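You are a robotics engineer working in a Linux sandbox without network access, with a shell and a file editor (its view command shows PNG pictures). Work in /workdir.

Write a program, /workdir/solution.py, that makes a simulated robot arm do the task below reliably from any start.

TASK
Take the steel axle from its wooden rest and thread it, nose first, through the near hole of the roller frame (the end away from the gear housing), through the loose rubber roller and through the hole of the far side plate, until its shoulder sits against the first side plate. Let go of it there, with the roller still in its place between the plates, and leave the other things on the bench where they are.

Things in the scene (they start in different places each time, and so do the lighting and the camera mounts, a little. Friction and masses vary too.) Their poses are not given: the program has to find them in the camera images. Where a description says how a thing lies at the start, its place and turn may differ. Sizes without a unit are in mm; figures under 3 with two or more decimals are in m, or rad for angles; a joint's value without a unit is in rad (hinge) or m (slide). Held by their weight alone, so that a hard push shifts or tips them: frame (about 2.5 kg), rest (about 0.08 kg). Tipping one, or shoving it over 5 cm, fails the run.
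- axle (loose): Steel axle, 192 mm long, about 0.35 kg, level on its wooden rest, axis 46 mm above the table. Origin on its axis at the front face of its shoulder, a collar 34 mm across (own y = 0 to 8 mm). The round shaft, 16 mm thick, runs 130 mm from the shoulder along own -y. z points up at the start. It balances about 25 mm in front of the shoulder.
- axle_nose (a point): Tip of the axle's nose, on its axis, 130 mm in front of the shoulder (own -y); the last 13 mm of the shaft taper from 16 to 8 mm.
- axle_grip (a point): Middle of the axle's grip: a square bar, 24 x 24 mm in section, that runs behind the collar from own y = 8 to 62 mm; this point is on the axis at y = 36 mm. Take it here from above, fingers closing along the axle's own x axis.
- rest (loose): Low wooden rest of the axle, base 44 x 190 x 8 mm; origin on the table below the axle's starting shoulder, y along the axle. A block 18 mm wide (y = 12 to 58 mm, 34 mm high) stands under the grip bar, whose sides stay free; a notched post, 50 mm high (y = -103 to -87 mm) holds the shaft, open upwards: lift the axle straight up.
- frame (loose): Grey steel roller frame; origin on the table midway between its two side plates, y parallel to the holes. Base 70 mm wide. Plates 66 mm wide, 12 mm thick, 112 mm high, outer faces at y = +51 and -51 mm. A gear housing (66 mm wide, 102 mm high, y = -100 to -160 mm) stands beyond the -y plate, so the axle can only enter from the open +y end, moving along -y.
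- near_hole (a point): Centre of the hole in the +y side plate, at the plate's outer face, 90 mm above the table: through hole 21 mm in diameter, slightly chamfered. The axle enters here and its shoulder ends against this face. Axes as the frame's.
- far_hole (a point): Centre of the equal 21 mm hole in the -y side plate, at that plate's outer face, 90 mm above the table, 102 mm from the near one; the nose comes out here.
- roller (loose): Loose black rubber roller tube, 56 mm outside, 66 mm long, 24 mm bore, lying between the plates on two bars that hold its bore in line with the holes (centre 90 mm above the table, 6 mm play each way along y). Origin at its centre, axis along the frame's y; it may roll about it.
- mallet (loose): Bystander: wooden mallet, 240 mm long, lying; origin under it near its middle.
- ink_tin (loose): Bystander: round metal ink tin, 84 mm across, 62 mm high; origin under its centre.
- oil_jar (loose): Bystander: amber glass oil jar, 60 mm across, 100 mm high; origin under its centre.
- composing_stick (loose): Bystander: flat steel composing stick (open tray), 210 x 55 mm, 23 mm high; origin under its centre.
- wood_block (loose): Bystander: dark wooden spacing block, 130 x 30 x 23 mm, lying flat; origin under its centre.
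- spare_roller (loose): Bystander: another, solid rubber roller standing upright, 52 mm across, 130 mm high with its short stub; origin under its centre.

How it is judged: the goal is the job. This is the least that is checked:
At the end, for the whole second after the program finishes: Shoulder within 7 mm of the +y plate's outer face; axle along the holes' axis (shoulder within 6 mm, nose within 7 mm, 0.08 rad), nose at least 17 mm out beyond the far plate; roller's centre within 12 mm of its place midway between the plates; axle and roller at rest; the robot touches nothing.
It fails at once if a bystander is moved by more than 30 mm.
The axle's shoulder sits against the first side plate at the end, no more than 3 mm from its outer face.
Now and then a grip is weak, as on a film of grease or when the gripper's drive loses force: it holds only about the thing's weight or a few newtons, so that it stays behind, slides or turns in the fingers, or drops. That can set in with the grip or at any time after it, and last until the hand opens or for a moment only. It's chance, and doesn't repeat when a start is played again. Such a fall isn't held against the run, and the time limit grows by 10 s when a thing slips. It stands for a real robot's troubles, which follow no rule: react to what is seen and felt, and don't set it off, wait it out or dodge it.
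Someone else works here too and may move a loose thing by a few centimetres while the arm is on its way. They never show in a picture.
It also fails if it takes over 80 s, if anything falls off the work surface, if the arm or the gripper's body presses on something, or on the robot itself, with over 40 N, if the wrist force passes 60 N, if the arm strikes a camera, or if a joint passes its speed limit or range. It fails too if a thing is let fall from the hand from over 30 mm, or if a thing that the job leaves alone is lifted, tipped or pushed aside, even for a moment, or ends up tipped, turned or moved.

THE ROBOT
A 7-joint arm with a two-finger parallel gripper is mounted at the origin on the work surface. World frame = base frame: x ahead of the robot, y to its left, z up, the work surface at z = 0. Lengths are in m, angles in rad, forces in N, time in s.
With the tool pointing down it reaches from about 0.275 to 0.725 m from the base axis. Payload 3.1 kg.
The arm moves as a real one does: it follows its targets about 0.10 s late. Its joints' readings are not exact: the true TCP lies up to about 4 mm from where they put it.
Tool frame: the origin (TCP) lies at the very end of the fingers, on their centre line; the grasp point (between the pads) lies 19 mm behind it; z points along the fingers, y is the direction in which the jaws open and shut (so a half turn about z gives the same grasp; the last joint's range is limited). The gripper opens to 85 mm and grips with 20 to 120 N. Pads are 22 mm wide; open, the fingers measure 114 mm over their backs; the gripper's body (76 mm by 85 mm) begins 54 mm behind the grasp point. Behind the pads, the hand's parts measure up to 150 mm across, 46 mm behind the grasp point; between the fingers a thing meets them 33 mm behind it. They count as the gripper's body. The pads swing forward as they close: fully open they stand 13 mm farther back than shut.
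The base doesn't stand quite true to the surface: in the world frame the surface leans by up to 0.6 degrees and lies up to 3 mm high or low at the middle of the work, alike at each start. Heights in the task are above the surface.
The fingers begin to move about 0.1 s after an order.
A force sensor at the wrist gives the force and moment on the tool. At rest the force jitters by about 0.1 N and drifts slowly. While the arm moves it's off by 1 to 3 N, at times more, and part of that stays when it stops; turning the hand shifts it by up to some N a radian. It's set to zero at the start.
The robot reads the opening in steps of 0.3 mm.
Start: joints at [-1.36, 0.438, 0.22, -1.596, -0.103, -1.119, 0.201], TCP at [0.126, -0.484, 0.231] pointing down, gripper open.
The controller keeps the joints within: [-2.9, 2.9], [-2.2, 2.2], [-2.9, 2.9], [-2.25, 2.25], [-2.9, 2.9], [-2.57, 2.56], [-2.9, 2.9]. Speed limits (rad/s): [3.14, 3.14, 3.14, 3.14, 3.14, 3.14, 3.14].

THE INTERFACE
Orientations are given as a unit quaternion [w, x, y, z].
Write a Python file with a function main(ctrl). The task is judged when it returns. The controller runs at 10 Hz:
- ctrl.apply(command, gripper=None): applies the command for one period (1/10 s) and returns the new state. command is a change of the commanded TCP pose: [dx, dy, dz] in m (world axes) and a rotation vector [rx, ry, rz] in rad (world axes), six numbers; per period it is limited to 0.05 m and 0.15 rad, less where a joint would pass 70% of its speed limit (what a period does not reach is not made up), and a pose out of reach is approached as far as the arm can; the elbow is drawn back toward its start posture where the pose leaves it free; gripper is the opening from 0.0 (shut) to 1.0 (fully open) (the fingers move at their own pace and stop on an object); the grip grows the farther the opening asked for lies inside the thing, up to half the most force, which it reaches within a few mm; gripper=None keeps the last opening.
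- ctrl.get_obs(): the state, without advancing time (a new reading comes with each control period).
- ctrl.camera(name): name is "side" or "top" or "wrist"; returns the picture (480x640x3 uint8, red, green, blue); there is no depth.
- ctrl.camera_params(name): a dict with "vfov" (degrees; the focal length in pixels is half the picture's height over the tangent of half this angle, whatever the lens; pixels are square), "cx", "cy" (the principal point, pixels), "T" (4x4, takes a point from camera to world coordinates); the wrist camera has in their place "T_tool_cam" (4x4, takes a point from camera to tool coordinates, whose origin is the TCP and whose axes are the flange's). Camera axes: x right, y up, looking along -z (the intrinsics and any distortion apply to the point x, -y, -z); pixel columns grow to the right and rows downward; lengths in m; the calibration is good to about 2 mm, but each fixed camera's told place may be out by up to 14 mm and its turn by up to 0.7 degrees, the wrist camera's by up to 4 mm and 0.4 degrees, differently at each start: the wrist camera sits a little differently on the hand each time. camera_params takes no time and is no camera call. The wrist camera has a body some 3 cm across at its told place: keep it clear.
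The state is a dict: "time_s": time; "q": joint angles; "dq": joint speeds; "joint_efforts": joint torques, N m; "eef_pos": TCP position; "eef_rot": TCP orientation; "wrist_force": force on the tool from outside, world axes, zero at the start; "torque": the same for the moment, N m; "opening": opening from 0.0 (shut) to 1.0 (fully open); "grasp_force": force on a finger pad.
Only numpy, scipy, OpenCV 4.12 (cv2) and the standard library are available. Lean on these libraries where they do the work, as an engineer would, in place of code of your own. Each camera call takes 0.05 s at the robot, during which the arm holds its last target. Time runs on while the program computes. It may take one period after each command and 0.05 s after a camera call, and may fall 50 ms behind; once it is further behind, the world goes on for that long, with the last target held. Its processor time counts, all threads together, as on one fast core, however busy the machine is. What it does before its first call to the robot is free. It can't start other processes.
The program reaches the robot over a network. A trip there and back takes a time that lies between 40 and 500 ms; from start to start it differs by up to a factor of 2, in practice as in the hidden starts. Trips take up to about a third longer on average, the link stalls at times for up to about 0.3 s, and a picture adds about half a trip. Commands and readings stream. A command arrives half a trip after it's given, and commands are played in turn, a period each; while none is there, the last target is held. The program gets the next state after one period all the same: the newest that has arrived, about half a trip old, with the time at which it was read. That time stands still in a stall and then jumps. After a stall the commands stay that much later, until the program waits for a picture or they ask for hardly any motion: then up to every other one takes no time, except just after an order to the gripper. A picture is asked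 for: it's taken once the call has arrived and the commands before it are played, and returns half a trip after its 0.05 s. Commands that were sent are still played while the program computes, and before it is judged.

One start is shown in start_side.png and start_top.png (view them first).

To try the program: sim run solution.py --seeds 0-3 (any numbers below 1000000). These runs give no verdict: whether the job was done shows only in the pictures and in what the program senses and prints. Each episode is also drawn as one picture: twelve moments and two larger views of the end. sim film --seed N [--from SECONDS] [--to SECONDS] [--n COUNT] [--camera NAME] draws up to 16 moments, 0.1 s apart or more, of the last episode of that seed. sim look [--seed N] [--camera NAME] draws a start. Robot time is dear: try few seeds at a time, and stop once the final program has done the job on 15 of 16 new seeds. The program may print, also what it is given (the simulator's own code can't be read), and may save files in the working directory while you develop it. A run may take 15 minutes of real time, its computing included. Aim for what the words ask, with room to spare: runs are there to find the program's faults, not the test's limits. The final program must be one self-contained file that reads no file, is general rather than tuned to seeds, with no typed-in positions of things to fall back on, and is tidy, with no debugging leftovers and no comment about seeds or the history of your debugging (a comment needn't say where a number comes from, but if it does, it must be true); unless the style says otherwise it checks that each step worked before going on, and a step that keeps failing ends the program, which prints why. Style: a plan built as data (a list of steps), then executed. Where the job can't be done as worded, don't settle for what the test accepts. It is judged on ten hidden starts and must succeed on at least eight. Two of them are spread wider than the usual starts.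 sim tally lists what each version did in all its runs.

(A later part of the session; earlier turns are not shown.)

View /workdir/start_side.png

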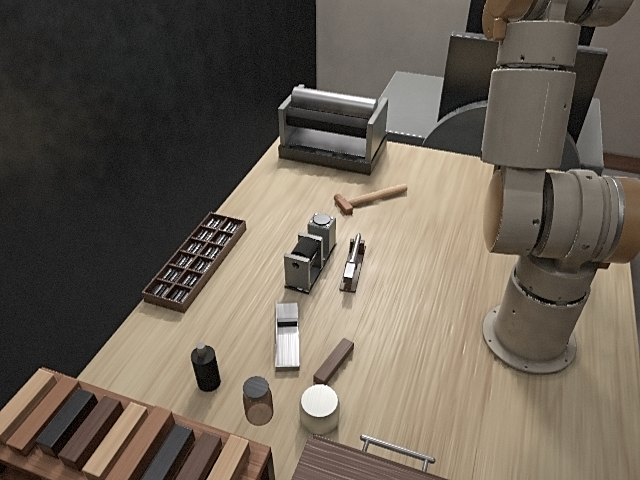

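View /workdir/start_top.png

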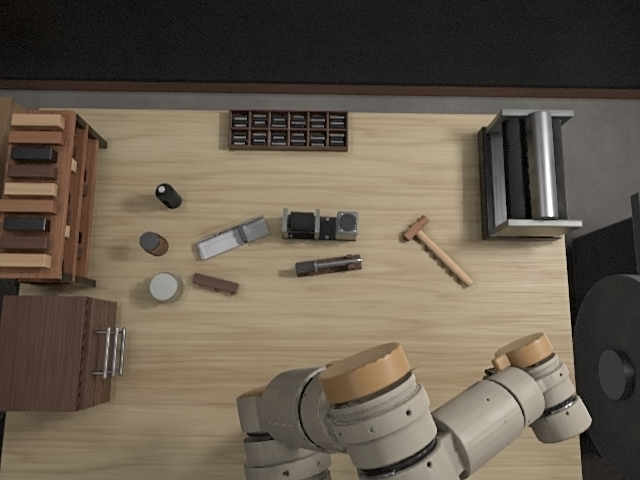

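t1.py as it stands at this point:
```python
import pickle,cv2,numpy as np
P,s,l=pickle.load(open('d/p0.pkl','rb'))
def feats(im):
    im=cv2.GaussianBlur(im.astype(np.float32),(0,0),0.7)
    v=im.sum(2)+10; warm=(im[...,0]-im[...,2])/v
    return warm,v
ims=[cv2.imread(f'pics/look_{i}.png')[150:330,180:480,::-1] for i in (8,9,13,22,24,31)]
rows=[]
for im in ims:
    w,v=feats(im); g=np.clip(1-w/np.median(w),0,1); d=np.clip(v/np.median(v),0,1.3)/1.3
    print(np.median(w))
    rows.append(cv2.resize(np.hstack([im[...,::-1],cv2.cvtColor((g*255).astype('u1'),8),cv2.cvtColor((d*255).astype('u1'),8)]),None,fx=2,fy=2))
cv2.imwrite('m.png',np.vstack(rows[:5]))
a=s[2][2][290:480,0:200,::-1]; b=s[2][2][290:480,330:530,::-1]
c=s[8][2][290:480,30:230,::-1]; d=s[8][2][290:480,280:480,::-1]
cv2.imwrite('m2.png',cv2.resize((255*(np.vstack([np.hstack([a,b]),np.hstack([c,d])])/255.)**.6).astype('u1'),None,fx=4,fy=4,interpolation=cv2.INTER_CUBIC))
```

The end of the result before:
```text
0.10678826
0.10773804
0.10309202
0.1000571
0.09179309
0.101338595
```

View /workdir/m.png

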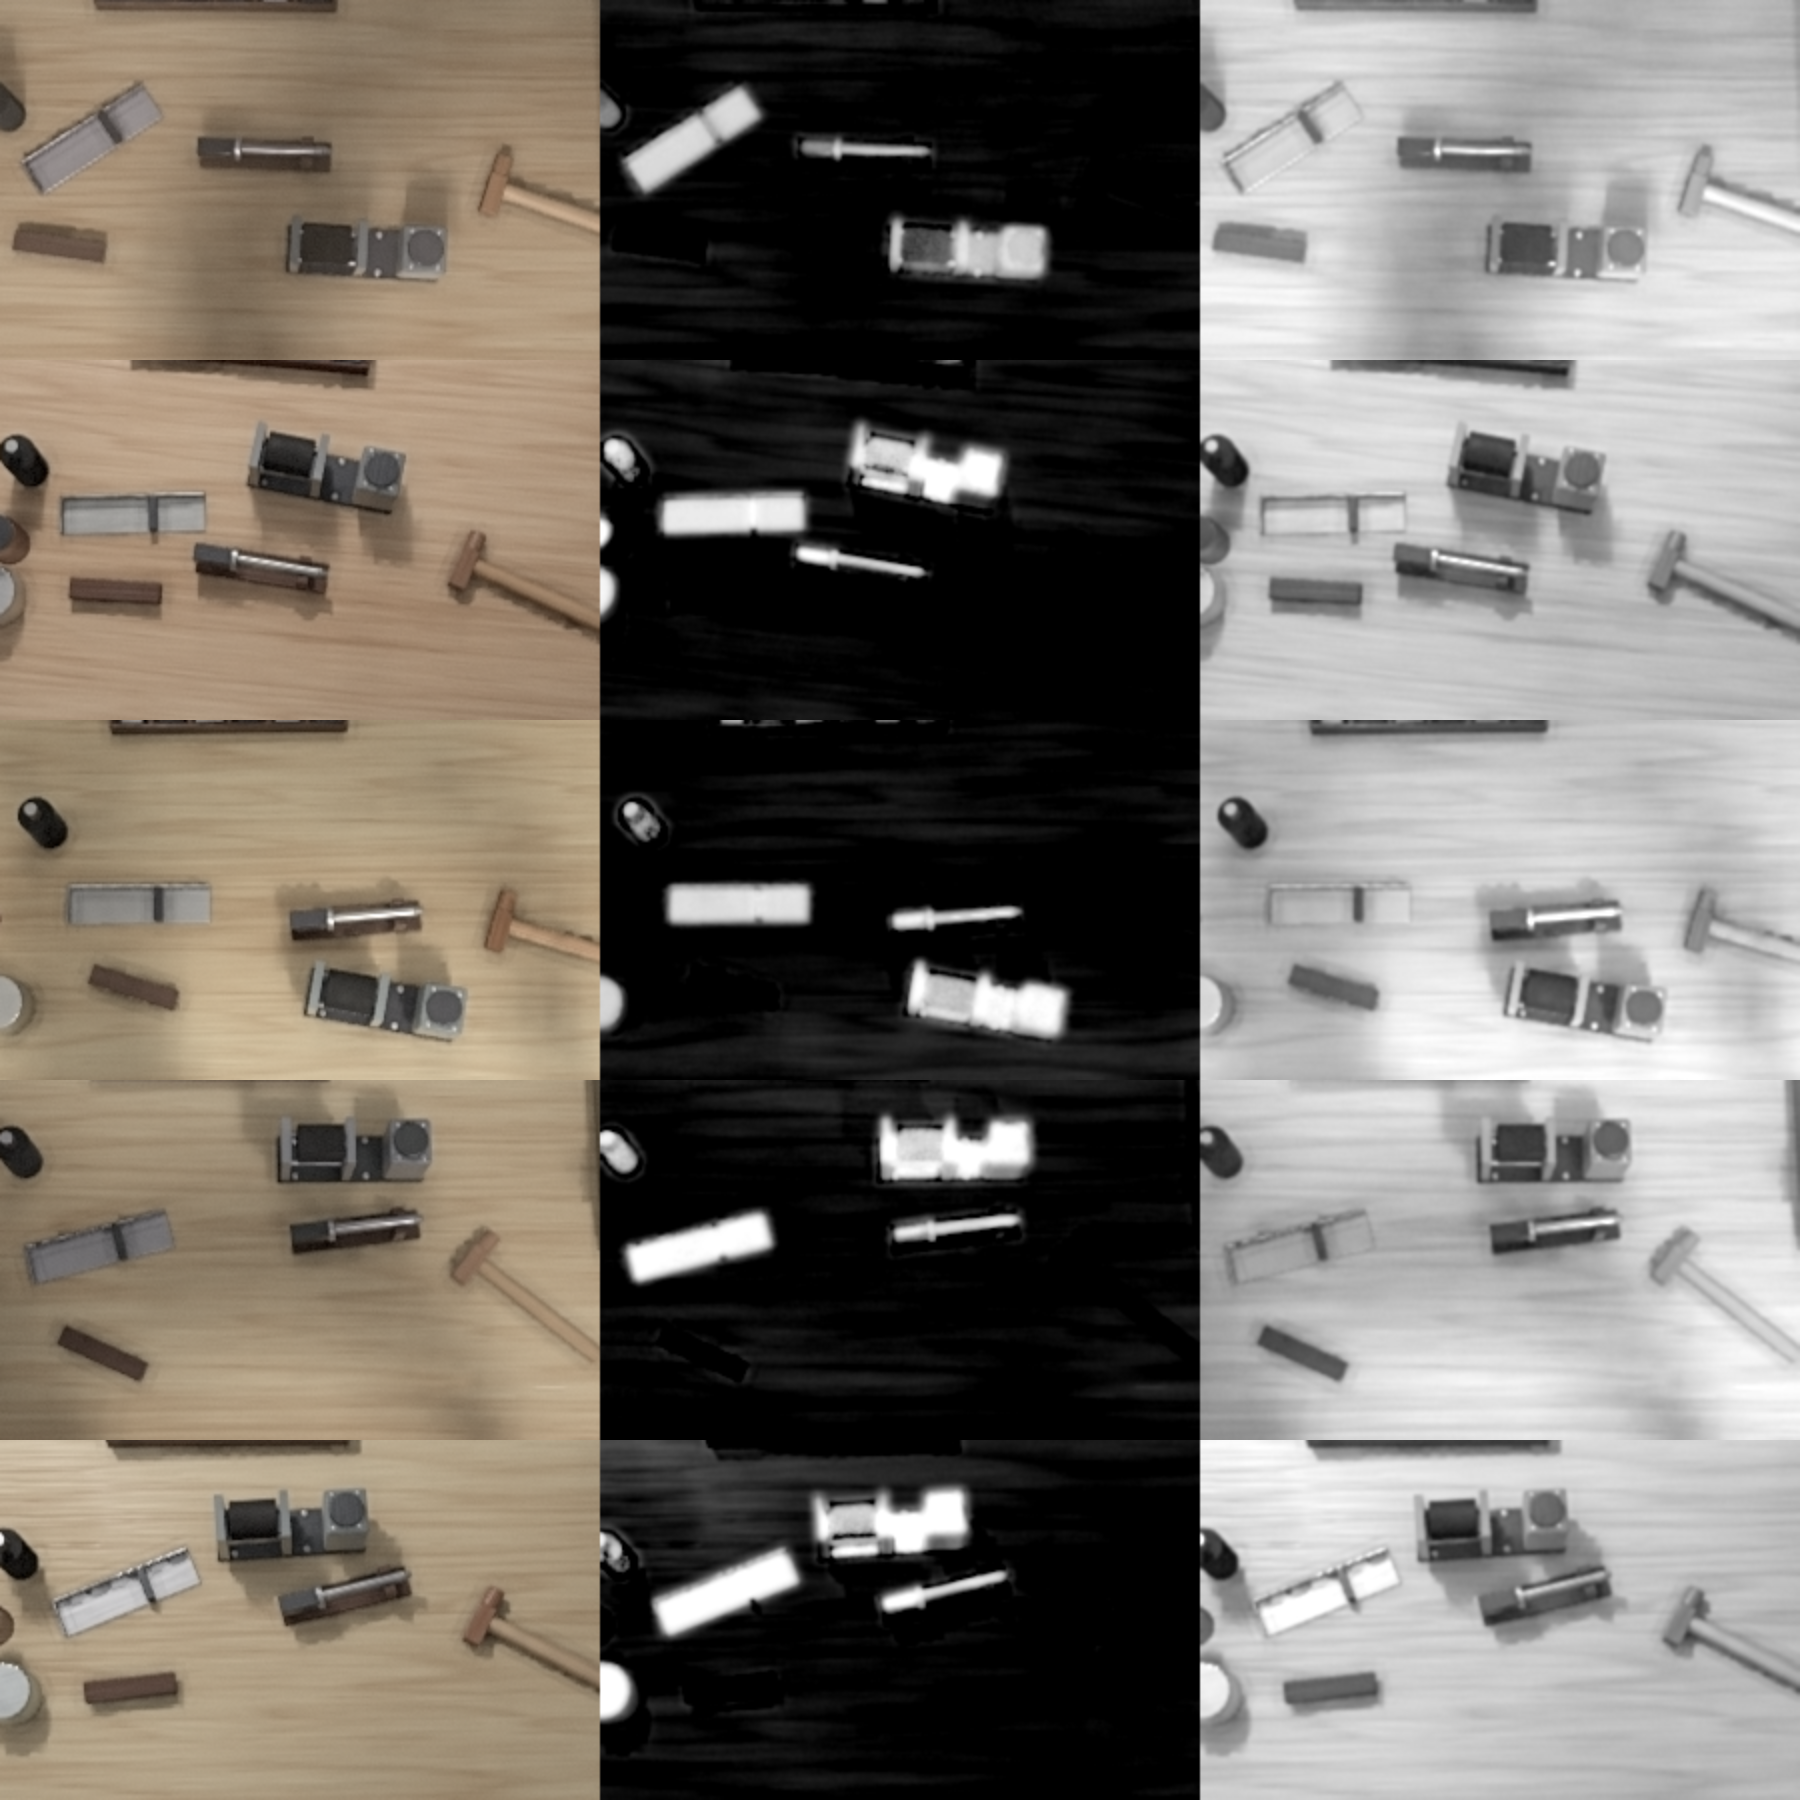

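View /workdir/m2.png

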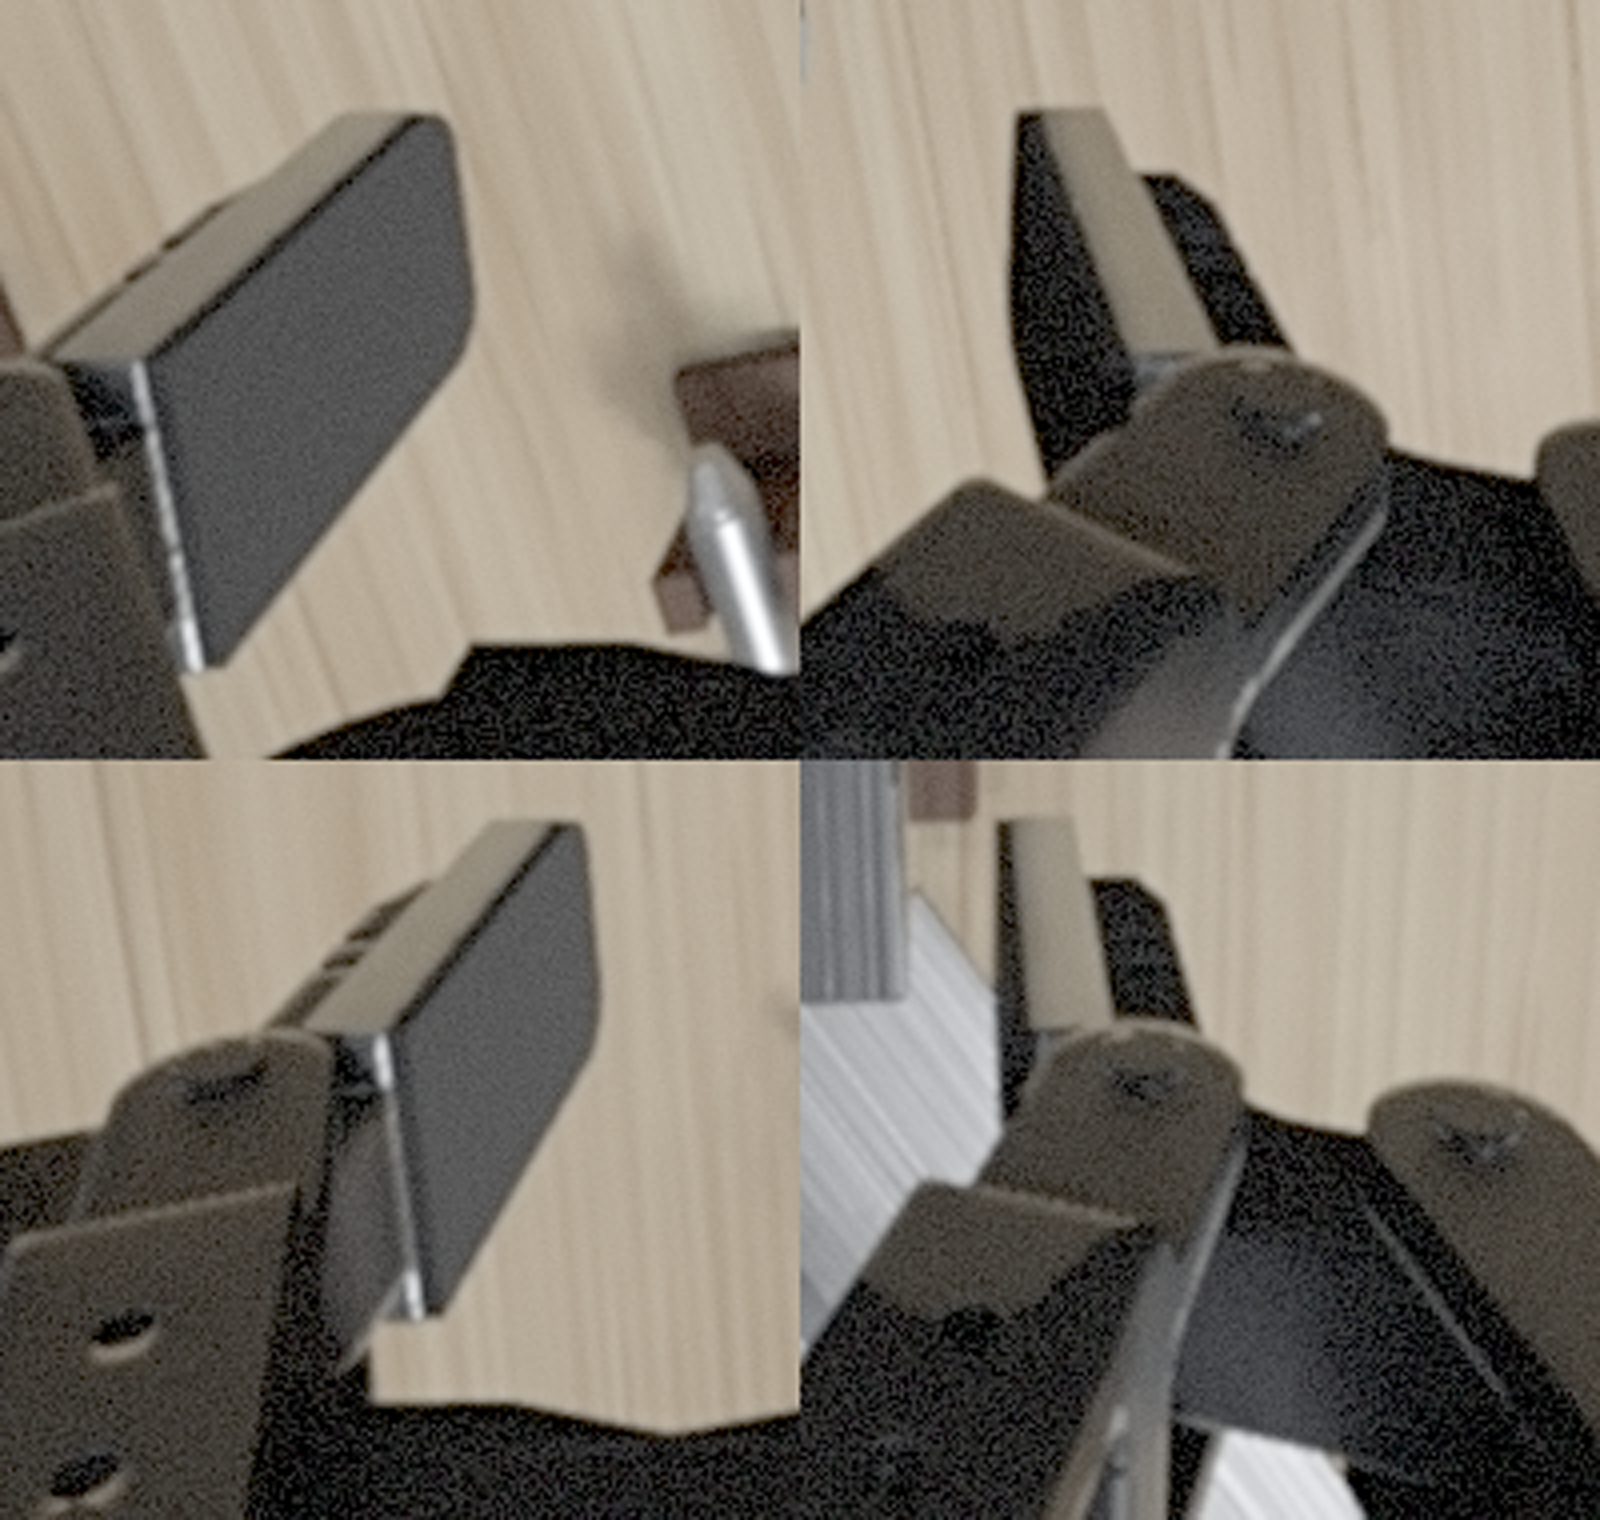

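```bash
cd /workdir; cat > vis.py <<'E'
import cv2
import numpy as np
from scipy.spatial.transform import Rotation

cv2.setNumThreads(1)
MM = 1e-3

# ------------------------------------------------------------------ geometry
# Lengths of the things are in mm, in their own axes. Poses are 4x4 matrices in m.
AXLE_NOSE, AXLE_TAPER, AXLE_COLLAR, AXLE_GRIP, AXLE_TAIL = -130, -117, 8, 36, 62
SHAFT_R, COLLAR_R, BAR_HALF = 8, 17, 12
PLATE_FACE, PLATE_INNER, PLATE_HALF, PLATE_TOP = 51, 39, 33, 112
HOLE_Z, ROLLER_R, FRAME_END = 90, 28, -160
REST_AXIS_Z = 46


def pose(xyz=(0, 0, 0), rotvec=(0, 0, 0)):
    T = np.eye(4)
    T[:3, :3] = Rotation.from_rotvec(rotvec).as_matrix()
    T[:3, 3] = xyz
    return T


def shift(x=0.0, y=0.0, z=0.0):
    """A translation given in mm."""
    return pose(np.array([x, y, z]) * MM)


def inv(T):
    return np.linalg.inv(T)


def carry(T, points):
    return np.asarray(points) @ T[:3, :3].T + T[:3, 3]


def rotvec_of(R):
    return Rotation.from_matrix(R[:3, :3]).as_rotvec()


def offset(A, B):
    """Pose B in the axes of pose A, as three lengths (mm) and three angles (degrees)."""
    D = inv(A) @ B
    return np.r_[D[:3, 3] / MM, np.degrees(rotvec_of(D))]


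def yaw_of(T):
    return np.arctan2(-T[0, 1], T[1, 1])


# -------------------------------------------------------------------- vision
class View:
    """A picture and the camera that took it."""

    def __init__(self, image, params, T, hidden=None):
        self.rgb = cv2.GaussianBlur(image.astype(np.float32), (0, 0), 0.8)
        self.T = T
        self.focal = image.shape[0] / 2 / np.tan(np.radians(params["vfov"]) / 2)
        self.centre = np.array([params["cx"], params["cy"]])
        self.clear = np.zeros(image.shape[:2], np.uint8)
        self.clear[3:-3, 3:-3] = 1
        if hidden is not None:
            self.hide(hidden)

    def project(self, points):
        p = carry(inv(self.T), points)
        return self.centre + self.focal * p[..., :2] * [1, -1] / np.maximum(-p[..., 2:], 1e-3)

    def hide(self, solids):
        """Rule out the pixels covered by convex solids, each given by its corners."""
        for corners in solids:
            pixels = np.clip(self.project(corners), -5000, 5000).astype(np.int32)
            cv2.fillConvexPoly(self.clear, cv2.convexHull(pixels), 0)

    @staticmethod
    def sample(image, pixels, how=cv2.INTER_LINEAR):
        return cv2.remap(image, pixels.astype(np.float32), None, how)

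    def plan_view(self, centre, half, z, step):
        """Greyness and darkness, relative to the bench, on a level grid at height z."""
        xs, ys = (c + np.arange(-h, h + step / 2, step) for c, h in zip(centre, half))
        grid = np.stack([*np.meshgrid(xs, ys), np.full((len(ys), len(xs)), z)], -1)
        pixels = self.project(grid)
        rgb, seen = self.sample(self.rgb, pixels), self.sample(self.clear, pixels, cv2.INTER_NEAREST) > 0
        light = rgb.sum(-1) + 10
        warmth = (rgb[..., 0] - rgb[..., 2]) / light
        wood = seen & (warmth > 0.06)
        if wood.sum() < 100:
            return grid, np.zeros((*seen.shape, 3), np.float32)
        grey = np.clip(1.4 - 1.6 * warmth / np.median(warmth[wood]), 0, 1)
        dark = np.clip(1.5 - 1.8 * light / np.median(light[wood]), 0, 1)
        return grid, (np.dstack([grey, dark, np.ones_like(grey)]) * seen[..., None]).astype(np.float32)


# How a thing looks from above: patches (x from, x to, y from, y to, channel, weight), mirrored in x.
GREY, DARK = 0, 1
AXLE_LOOK = [(0, 5, -125, -60, GREY, 1), (0, 5, -60, 0, GREY, 1), (0, 11, 2, 61, GREY, 1),
             (0, 10, 12, 60, DARK, 0.5), (0, 4, -110, 6, DARK, -0.3),
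             (10, 24, -135, -4, GREY, -2), (17, 28, 10, 62, GREY, -1),
             (0, 12, -146, -133, GREY, -0.3), (0, 12, 65, 78, GREY, -0.3)]
FRAME_LOOK = [(0, 24, -28, 28, DARK, 1.5), (0, 31, 40, 50, DARK, -0.6), (0, 31, -50, -40, DARK, -0.6),
              (0, 32, 40, 50, GREY, 0.7), (0, 32, -50, -40, GREY, 0.7), (0, 30, -156, -104, GREY, 0.7),
              (0, 20, -95, -58, GREY, 0.4), (0, 20, -95, -58, DARK, 0.4),
              (35, 50, -160, 51, GREY, -1), (0, 33, 54, 72, GREY, -0.7), (0, 33, 54, 72, DARK, -0.3)]


def search(view, look, z, centre, reach, yaws, step):
    """Best (score, pose) of a thing near centre; a score of 1 is a perfect match."""
    radius = int(np.ceil(max(np.hypot(p[1], max(-p[2], p[3])) for p in look) * MM / step))
    grid, seen = view.plan_view(centre[:2], np.add(reach, radius * step), z, step)
    u, v = np.meshgrid(*[np.arange(-radius, radius + 1) * step / MM] * 2)
    best = (-np.inf, None)
    for yaw in yaws:
        x, y = np.abs(u * np.cos(yaw) + v * np.sin(yaw)), v * np.cos(yaw) - u * np.sin(yaw)
        kernel = np.zeros((*u.shape, 2), np.float32)
        for x0, x1, y0, y1, channel, weight in look:
            patch = (x >= x0) & (x <= x1) & (y >= y0) & (y <= y1)
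            kernel[patch, channel] += weight / max(patch.sum(), 1)
        score = cv2.matchTemplate(np.ascontiguousarray(seen[..., :2]), kernel, cv2.TM_CCORR)
        _, top, _, (col, row) = cv2.minMaxLoc(score)
        if top > best[0]:
            best = (top, pose(grid[row + radius, col + radius], (0, 0, yaw)))
    return best[0] / sum(p[5] for p in look if p[5] > 0), best[1]


# An outline is a list of pieces (points, tangents), in mm, for an eye at a place in the thing's axes.
def line(a, b, spacing=2.0):
    a, b = np.array(a, float), np.array(b, float)
    length = np.linalg.norm(b - a)
    count = max(2, round(length / spacing))
    return np.linspace(a, b, count), np.tile((b - a) / length, (count, 1))


def flanks(eye, y0, y1, r0, r1, z=0.0, spacing=2.0):
    """The two silhouette lines of a cylinder or cone along y."""
    facing = np.arctan2(eye[0], eye[2] - z)
    at_eye = r0 + (r1 - r0) * (eye[1] - y0) / (y1 - y0)
    spread = np.arccos(np.clip(at_eye / np.hypot(eye[0], eye[2] - z), -1, 1))
    return [line((r0 * np.sin(a), y0, z + r0 * np.cos(a)), (r1 * np.sin(a), y1, z + r1 * np.cos(a)), spacing)
            for a in (facing - spread, facing + spread)]


def rim(eye, y, r, count=16):
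    """The part of a circle about y that faces the eye."""
    a = np.arctan2(eye[0], eye[2]) + np.linspace(-1.1, 1.1, count)
    return (np.c_[r * np.sin(a), np.full(count, y), r * np.cos(a)],
            np.c_[np.cos(a), np.zeros(count), -np.sin(a)])


def round_outline(eye):
    """The parts of the axle that look the same however it has rolled."""
    return [*flanks(eye, AXLE_TAPER + 2, -8, SHAFT_R, SHAFT_R),
            *flanks(eye, AXLE_NOSE + 2, AXLE_TAPER - 2, 4.6, 7.4),
            *flanks(eye, 2, AXLE_COLLAR - 2, COLLAR_R, COLLAR_R, spacing=0.8),
            rim(eye, 0, COLLAR_R), rim(eye, AXLE_COLLAR, COLLAR_R)]


def axle_outline(eye):
    h = BAR_HALF
    sides = [line((s * h, AXLE_COLLAR + 8, z), (s * h, AXLE_TAIL - 3, z))
             for s in (-1, 1) for z in [-h if s * eye[0] > h else h]]
    return round_outline(eye) + sides + [line((2 - h, AXLE_TAIL, h), (h - 2, AXLE_TAIL, h))]


def frame_outline(eye):
    w, z, pieces = PLATE_HALF, PLATE_TOP, []
    for s in (-1, 1):
        pieces += [line((3 - w, s * y, z), (w - 3, s * y, z), 3) for y in (PLATE_INNER, PLATE_FACE)]
        pieces += [line((x, s * (PLATE_INNER + 2), z), (x, s * (PLATE_FACE - 2), z), 0.8) for x in (-w, w)]
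    return pieces + flanks(eye, -24, 24, ROLLER_R, ROLLER_R, HOLE_Z, 4)


def find_edges(view, outline, T, reach):
    """For each outline point: the offset (pixels) of the picture's edge, a weight, and the Jacobian."""
    pieces = outline(carry(inv(T), view.T[:3, 3]) / MM)
    points, tangents = (np.vstack(part) * MM for part in zip(*pieces))
    at = view.project(carry(T, points))
    along = view.project(carry(T, points + 0.1 * tangents)) - at
    along /= np.linalg.norm(along, axis=1, keepdims=True) + 1e-9
    across = along[:, ::-1] * [-1, 1]
    steps = np.arange(-np.ceil(reach) - 1.5, np.ceil(reach) + 2, 0.5)
    pixels = at[:, None] + steps[:, None] * across[:, None]
    profile = sum(view.sample(view.rgb, pixels + k * along[:, None]) for k in (-1.5, 0, 1.5)) / 3
    slope = profile[:, 2:] - profile[:, :-2]
    strength = np.sqrt((slope ** 2).mean(-1) + 4 * (slope[..., 0] - slope[..., 2]) ** 2)
    left, mid, right = strength[:, :-2], strength[:, 1:-1], strength[:, 2:]
    appeal = np.sqrt(mid) * np.exp(-(steps[2:-2] / reach) ** 2) * ((mid >= left) & (mid > right))
    pick = np.arange(len(at)), appeal.argmax(1)
    bend = np.minimum(left[pick] - 2 * mid[pick] + right[pick], -1e-6)
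    error = steps[2:-2][pick[1]] + np.clip(0.25 * (left[pick] - right[pick]) / bend, -0.5, 0.5)
    seen = view.sample(view.clear, at[:, None], cv2.INTER_NEAREST)[:, 0] > 0
    weight = np.clip((mid[pick] - 2.5) / 5, 0, 1) * (appeal[pick] > 0)
    nudges = np.eye(6) * [MM, MM, MM, *[np.radians(1)] * 3] * 0.01
    jacobian = np.stack([((view.project(carry(T, points + n[:3] + np.cross(n[3:], points))) - at) * across).sum(1)
                         for n in nudges], 1) / 0.01
    if DEBUG is not None:
        DEBUG.append((view, at[seen], across[seen], error[seen], weight[seen], np.concatenate([[i]*len(p[0]) for i,p in enumerate(pieces)])[seen]))
    return error[seen], weight[seen], jacobian[seen]

DEBUG = None

def fit(views, outline, start, sigma, prior=None, reaches=(9, 9, 6, 4, 3, 2, 2)):
    """Fit an outline to the pictures' edges. sigma (mm, degrees) is how far the pose may lie from the prior.

    Returns the pose and the share of the visible outline that lies on an edge."""
    T, prior = start, start if prior is None else prior
    stiffness = 1 / np.square(sigma, dtype=float)
    for reach in reaches:
        error, weight, J = (np.concatenate(part) for part in zip(*[find_edges(v, outline, T, reach) for v in views]))
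        if len(error) < 20:
            return start, 0.0
        move, pull = np.zeros(6), stiffness * offset(T, prior)
        for _ in range(4):
            w = weight / (1 + ((error - J @ move) / (0.3 * reach)) ** 2)
            move = np.linalg.solve(J.T @ (J * w[:, None]) + np.diag(stiffness), J.T @ (w * error) + pull)
        T = T @ pose(move[:3] * MM, np.radians(move[3:]))
    return T, float(np.mean((np.abs(error - J @ move) < 1.2) & (weight > 0.2)))
E
cat > dbg.py <<'E'
import vis,cv2,numpy as np
from scipy.spatial.transform import Rotation as Rot
np.set_printoptions(precision=2,suppress=True,linewidth=200)
def opose(o):
    T=np.eye(4); q=o['eef_rot']; T[:3,:3]=Rot.from_quat([q[1],q[2],q[3],q[0]]).as_matrix(); T[:3,3]=o['eef_pos']; return T
def draw(rec,S=3,pr=True,crop=True):
    v,at,n,e,w,ids=rec
    im=cv2.resize((255*(v.rgb[...,::-1]/255)**.7).clip(0,255).astype('u1'),None,fx=S,fy=S,interpolation=cv2.INTER_CUBIC)
    for a,nn,ee,ww in zip(at,n,e,w):
        cv2.circle(im,tuple(((a+.5)*S-.5).round().astype(int)),1,(0,0,255),-1)
        if ww>.2: cv2.circle(im,tuple(((a+nn*ee+.5)*S-.5).round().astype(int)),1,(0,255,0),-1)
    if pr: print('   ',' '.join('%d:%.2f'%(i,np.median(e[ids==i])) for i in np.unique(ids)))
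    if crop and len(at):
        lo=np.maximum(at.min(0)-20,0).astype(int)*S; hi=(at.max(0)+20).astype(int)*S
        im=im[lo[1]:hi[1],lo[0]:hi[0]]
    return im
def mosaic(ims,name='m.png',cols=99):
    H=max(i.shape[0] for i in ims); rows=[]
    for k in range(0,len(ims),cols):
        H=max(i.shape[0] for i in ims[k:k+cols])
        rows.append(np.hstack([np.pad(i,((0,H-i.shape[0]),(0,4),(0,0))) for i in ims[k:k+cols]]))
    W=max(r.shape[1] for r in rows)
    cv2.imwrite(name,np.vstack([np.pad(r,((0,4),(0,W-r.shape[1]),(0,0))) for r in rows]))
def show(T): return offset(np.eye(4),T)
from vis import *
E
cat > t2.py <<'E'
from dbg import *
import pickle,time
P,s,l=pickle.load(open('d/p0.pkl','rb'))
ims=[]
for i in [1,2,3,4,5,6]+list(range(8,32)):
    im=cv2.imread(f'pics/look_{i}.png'); v=View(im[...,::-1],P['top'],P['top']['T'])
    t=time.time()
    sf,F=search(v,FRAME_LOOK,.11,(.55,0),(.25,.42),np.radians(np.arange(-180,180,6)),.005)
    sa,A=search(v,AXLE_LOOK,.05,(.55,0),(.25,.42),np.radians(np.arange(-180,180,5)),.004)
    print(i,'%.2f %.2f'%(sf,sa),show(F)[[0,1,5]],show(A)[[0,1,5]],'%.2f'%(time.time()-t))
    for T,a,b in((F,51,-160),(A,62,-130)):
        p=v.project(carry(T,np.array([[0,a,0],[0,b,0]])*MM)).round().astype(int)
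        cv2.arrowedLine(im,tuple(p[0]),tuple(p[1]),(0,255,0),1)
    ims.append(im[150:330,190:480])
mosaic(ims,cols=6)
E
python3 t2.py
```

View /workdir/m.png

```text
1 0.85 0.76 [ 505. -220.  -12.] [648.  52.   0.] 2.53
2 0.81 0.85 [570. -40.  12.] [480.  16. -10.] 2.52
3 0.91 0.74 [455. -25. -12.] [632. -64. -25.] 2.53
4 0.77 0.70 [ 685. -210.   -6.] [ 560. -252.    0.] 2.53
5 0.83 0.84 [450. -45. -12.] [576. -28.  15.] 2.51
6 0.85 0.80 [625. -10.  -6.] [500. -64. -25.] 2.52
8 0.75 0.71 [ 450. -130.   -6.] [600. -16.  -5.] 2.52
9 0.76 0.83 [655. -80. -12.] [528.  -8. -10.] 2.48
10 0.85 0.86 [470. -10.   6.] [ 656. -164.  -15.] 2.48
11 0.78 0.75 [670. -20.   6.] [ 556. -172.   -5.] 2.45
12 0.78 0.73 [475. -95. -12.] [ 664. -156.    5.] 2.47
13 0.82 0.86 [ 415. -160.  -12.] [ 524. -144.    5.] 2.48
14 0.81 0.81 [ 660. -120.  -12.] [516. -16.   5.] 2.45
15 0.74 0.71 [690. -65.  -6.] [540. -48.  10.] 2.46
16 0.75 0.80 [720. -50.   6.] [ 540. -168.    5.] 2.53
17 0.76 0.66 [485.  45. -12.] [644. -56.  15.] 2.53
18 0.82 0.86 [ 635. -120.  -12.] [460. -60.  25.] 2.54
19 0.77 0.62 [ 480. -270.   -6.] [ 580. -176.    0.] 2.57
20 0.77 0.85 [ 610. -215.  -12.] [548. -44. -10.] 2.51
21 0.79 0.59 [ 635. -140.  -12.] [520. -52.   0.] 2.54
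22 0.77 0.87 [ 700. -125.   -6.] [ 596. -144.    5.] 2.52
23 0.74 0.62 [500.  40.  -6.] [664. -48.   5.] 2.52
24 0.74 0.84 [680. -30.  -6.] [ 588. -132.   15.] 2.52
25 0.76 0.83 [ 655. -135.    6.] [ 536. -152.  -40.] 2.55
26 0.70 0.63 [ 440. -200.   -6.] [ 552. -168.    0.] 2.57
27 0.73 0.66 [ 465. -205.   -6.] [724. -48.  -5.] 2.55
28 0.78 0.81 [ 470. -130.    6.] [608. -40.   5.] 2.56
29 0.73 0.85 [715.  15.  -6.] [576. -40.  10.] 2.53
30 0.86 0.77 [485. -35.  -6.] [616. -56.   5.] 2.56
31 0.87 0.81 [ 460. -130.   -6.] [ 592. -268.  -30.] 2.57
```

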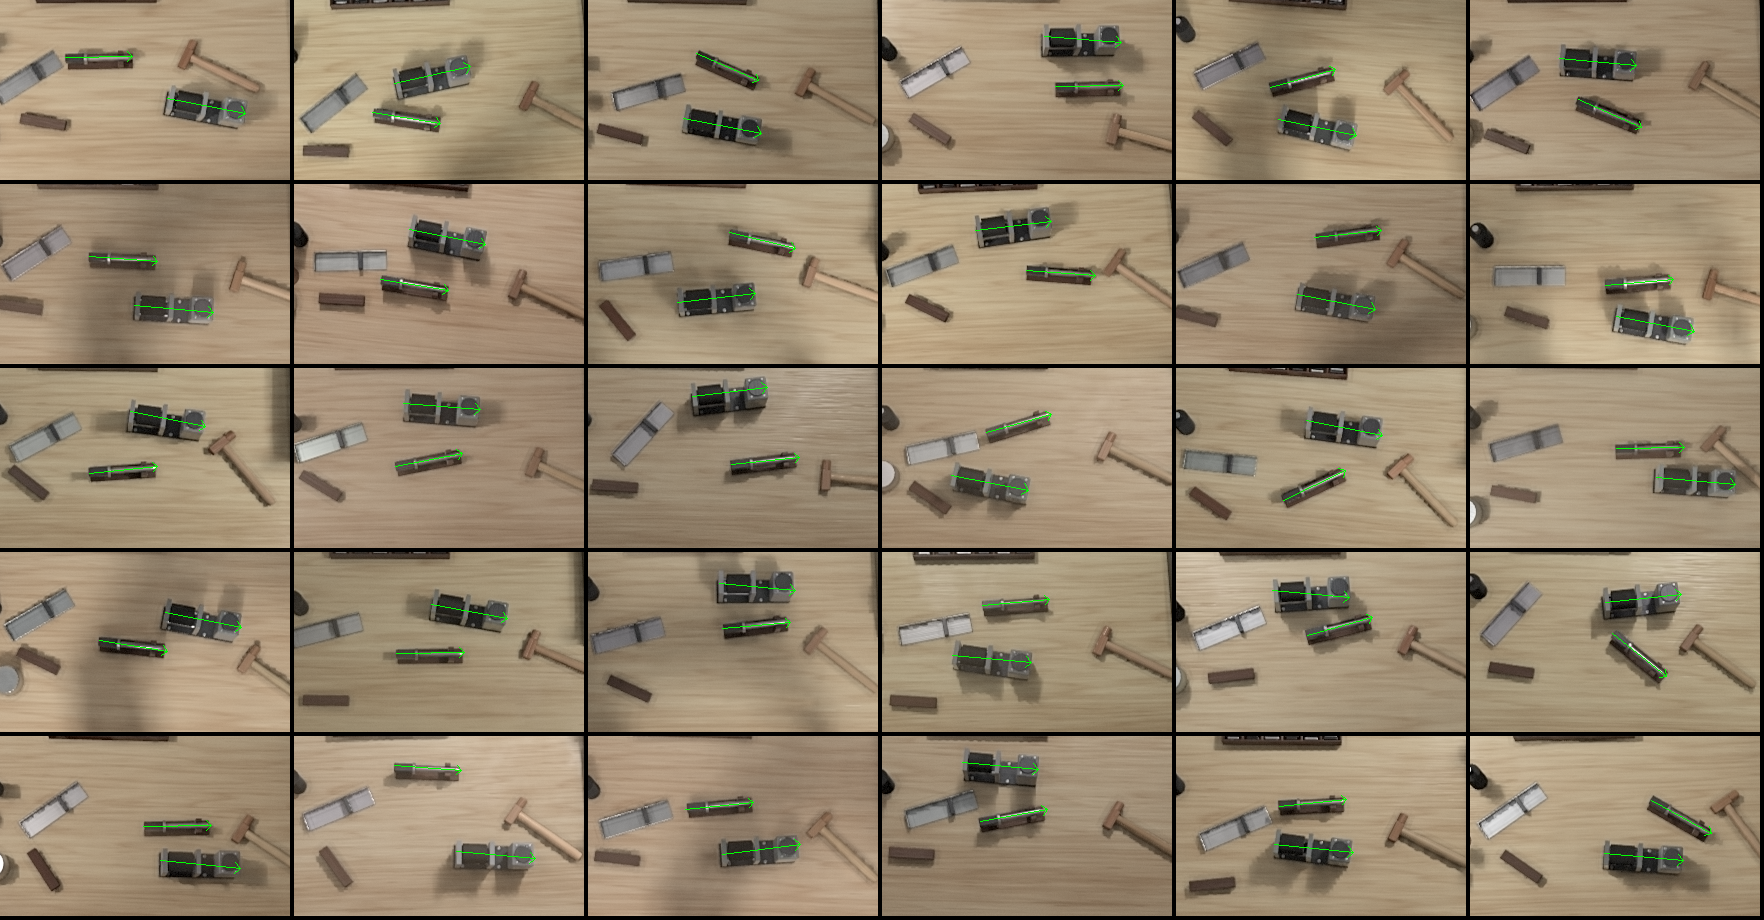

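```bash
cd /workdir; python3 - <<'E'
s=open('vis.py').read()
a=s.index('def search('); b=s.index('# An outline is')
s=s[:a]+'''def search(view, look, z, centre, reach, yaws, step):
    """Best (score, pose) of a thing near centre; a score of 1 is a perfect match."""
    radius = int(np.ceil(max(np.hypot(p[1], max(-p[2], p[3])) for p in look) * MM / step))
    grid, seen = view.plan_view(centre[:2], np.add(reach, radius * step), z, step)
    x, y = np.meshgrid(*[np.arange(-radius, radius + 1) * step / MM] * 2)
    cell, template = step / MM, np.zeros((*x.shape, 2), np.float32)
    for x0, x1, y0, y1, channel, weight in look:
        patch = (np.clip(0.5 + np.minimum(np.abs(x) - (x0 or -cell), x1 - np.abs(x)) / cell, 0, 1)
                 * np.clip(0.5 + np.minimum(y - y0, y1 - y) / cell, 0, 1))
        template[..., channel] += weight * patch / patch.sum()
    size = [fft.next_fast_len(n, real=True) for n in seen.shape[1:]]
    spectrum = fft.rfft2(seen, size)
    best = (-np.inf, None)
    for yaw in yaws:
        turned = cv2.warpAffine(template, cv2.getRotationMatrix2D((radius, radius), -np.degrees(yaw), 1), x.shape)
        score = fft.irfft2((spectrum * fft.rfft2(turned.transpose(2, 0, 1), size).conj()).sum(0), size)
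        _, top, _, (col, row) = cv2.minMaxLoc(score[:seen.shape[1] - 2 * radius, :seen.shape[2] - 2 * radius])
        if top > best[0]:
            best = (top, pose(grid[row + radius, col + radius], (0, 0, yaw)))
    return best[0] / sum(p[5] for p in look if p[5] > 0), best[1]


'''+s[b:]
s=s.replace("return grid, np.zeros((*seen.shape, 3), np.float32)","return grid, np.zeros((2, *seen.shape), np.float32)")
s=s.replace("(np.dstack([grey, dark, np.ones_like(grey)]) * seen[..., None]).astype(np.float32)","(np.stack([grey, dark]) * seen).astype(np.float32)")
s=s.replace("from scipy.spatial","from scipy import fft\nfrom scipy.spatial")
open('vis.py','w').write(s)
E
python3 t2.py | head -8
cat > t3.py <<'E'
from dbg import *
import pickle,time
P,s,l=pickle.load(open('d/p0.pkl','rb'))
W=P['wrist']; ims=[]
V={t:View(im,W,opose(o)@W['T_tool_cam']) for t,n,im,o in s if n=='wrist'}
t=time.time()
sc,F=search(V['f1'],FRAME_LOOK,.11,(.505,-.22),(.06,.06),np.radians(np.arange(-40,20,2)),.002); F=F@shift(z=-110); print(sc,show(F),time.time()-t)
for k in ['f1','f2','f3','f4','f5']:
    vis.DEBUG=[];t=time.time()
    T,q=fit([V[k]],frame_outline,F,(10,10,10,.3,.3,5)); print(k,show(T),q,time.time()-t); ims.append(draw(vis.DEBUG[-1],2))
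    if k=='f1':F=T
sc,A=search(V['a1'],AXLE_LOOK,.05,(.648,.05),(.06,.06),np.radians(np.arange(-30,30,2)),.002); A=A@shift(z=-4); print(sc,show(A))
for k in ['a1','a2','a3']:
    vis.DEBUG=[]
    T,q=fit([V[k]],axle_outline,A,(10,10,10,1,.3,5)); print(k,show(T),q); ims.append(draw(vis.DEBUG[-1],3))
mosaic(ims,cols=5)
# finger corners: back-project to the plane x = 11 mm
v=View(s[2][2],W,W['T_tool_cam'])
def bp(u,vv,ax,val):
    d=v.T[:3,:3]@[(u-v.centre[0])/v.focal,-(vv-v.centre[1])/v.focal,-1]; return (v.T[:3,3]+d*(val*MM-v.T[ax,3])/d[ax])/MM
for u,vv in [(86,318),(110,318),(384.5,317),(405,317),(10,379),(36,380)]: print(bp(u,vv,0,11))
for u,vv,y in [(113,323,-42.5),(118.5,365,-42.5),(115,379,-42.5),(55,456,-42.5),(384,320,42.5),(382,368,42.5),(391,409,42.5)]: print(bp(u,vv,1,y))
E
python3 t3.py
```

View /workdir/m.png

```text
1 0.82 0.76 [ 505. -220.  -12.] [648.  52.   0.] 0.13
2 0.79 0.82 [565. -40.  12.] [480.  16. -10.] 0.12
3 0.88 0.70 [455. -25. -12.] [628. -68. -25.] 0.12
4 0.79 0.69 [ 680. -205.    0.] [ 560. -252.    0.] 0.12
5 0.80 0.81 [450. -45. -12.] [572. -20.  15.] 0.12
6 0.82 0.76 [625. -10.  -6.] [500. -64. -25.] 0.12
8 0.73 0.68 [ 450. -130.   -6.] [596. -16.   0.] 0.12
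9 0.75 0.79 [655. -80. -12.] [528.  -4. -10.] 0.12
0.89746816591783 [ 507. -222.    0.    0.    0.  -10.] 0.04554390907287598
f1 [ 506.9  -221.13   -2.9     0.11    0.06  -10.69] 0.9305555555555556 0.01569986343383789
    0:-0.46 1:0.38 2:-0.22 3:0.10 4:0.41 5:-0.27 6:-0.08 7:0.37 8:-0.21 9:-0.53
f2 [ 506.39 -220.63   -2.77    0.14   -0.07  -10.64] 0.9513888888888888 0.015351295471191406
    0:-0.45 1:0.07 2:0.01 3:-0.07 4:0.52 5:-0.24 6:-0.29 7:0.44 8:0.05 9:-0.14
f3 [ 505.91 -221.8    -2.99    0.32   -0.04  -10.87] 0.9513888888888888 0.015339374542236328
    0:-0.43 1:0.40 2:-0.07 3:0.43 4:0.49 5:-0.33 6:0.05 7:0.29 8:-0.14 9:-0.21
f4 [ 506.59 -219.87   -2.06    0.18    0.1   -10.52] 0.881578947368421 0.016214370727539062
    4:0.16 5:-0.06 6:-0.02 7:0.05 8:0.45 9:-0.11
f5 [ 504.01 -218.19   -0.27    0.31    0.08  -10.7 ] 0.8070175438596491 0.015542030334472656
    0:0.29 2:-0.14 3:0.16 4:0.37 5:-0.08 6:0.03 7:0.02 8:-0.80 9:0.25
0.7997180393763951 [640.  58.  46.   0.   0.   0.]
a1 [639.62  57.38  44.65  -0.38  -0.13   1.33] 0.8598130841121495
    0:-0.36 1:0.30 2:0.16 3:-0.44 4:-0.18 5:0.21 6:-0.03 7:0.02 8:1.81 9:-0.24 10:0.03
a2 [638.76  57.18  44.92  -0.8   -0.2    1.33] 0.9166666666666666
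    0:-0.14 1:0.20 4:-0.33 5:-0.49 6:-0.44 7:0.53 8:-0.38 9:-1.09 10:0.00
a3 [638.95  56.94  44.89  -0.83  -0.2    1.3 ] 0.9222222222222223
    0:-0.07 1:0.28 4:0.18 5:-0.03 6:-0.47 7:0.50 8:0.11 9:-0.53 10:-0.45
[ 11.   -45.68 -21.82]
[ 11.   -38.57 -21.82]
[ 11.    42.94 -21.13]
[ 11.    49.06 -21.13]
[ 11.   -46.64 -53.69]
[ 11.   -40.51 -54.09]
[  4.98 -42.5  -12.77]
[-10.06 -42.5  -12.88]
[-13.09 -42.5  -16.28]
[-13.26 -42.5  -49.88]
[ 10.99  42.5  -23.15]
[ -4.79  42.5  -23.32]
[ -6.39  42.5  -40.74]
```

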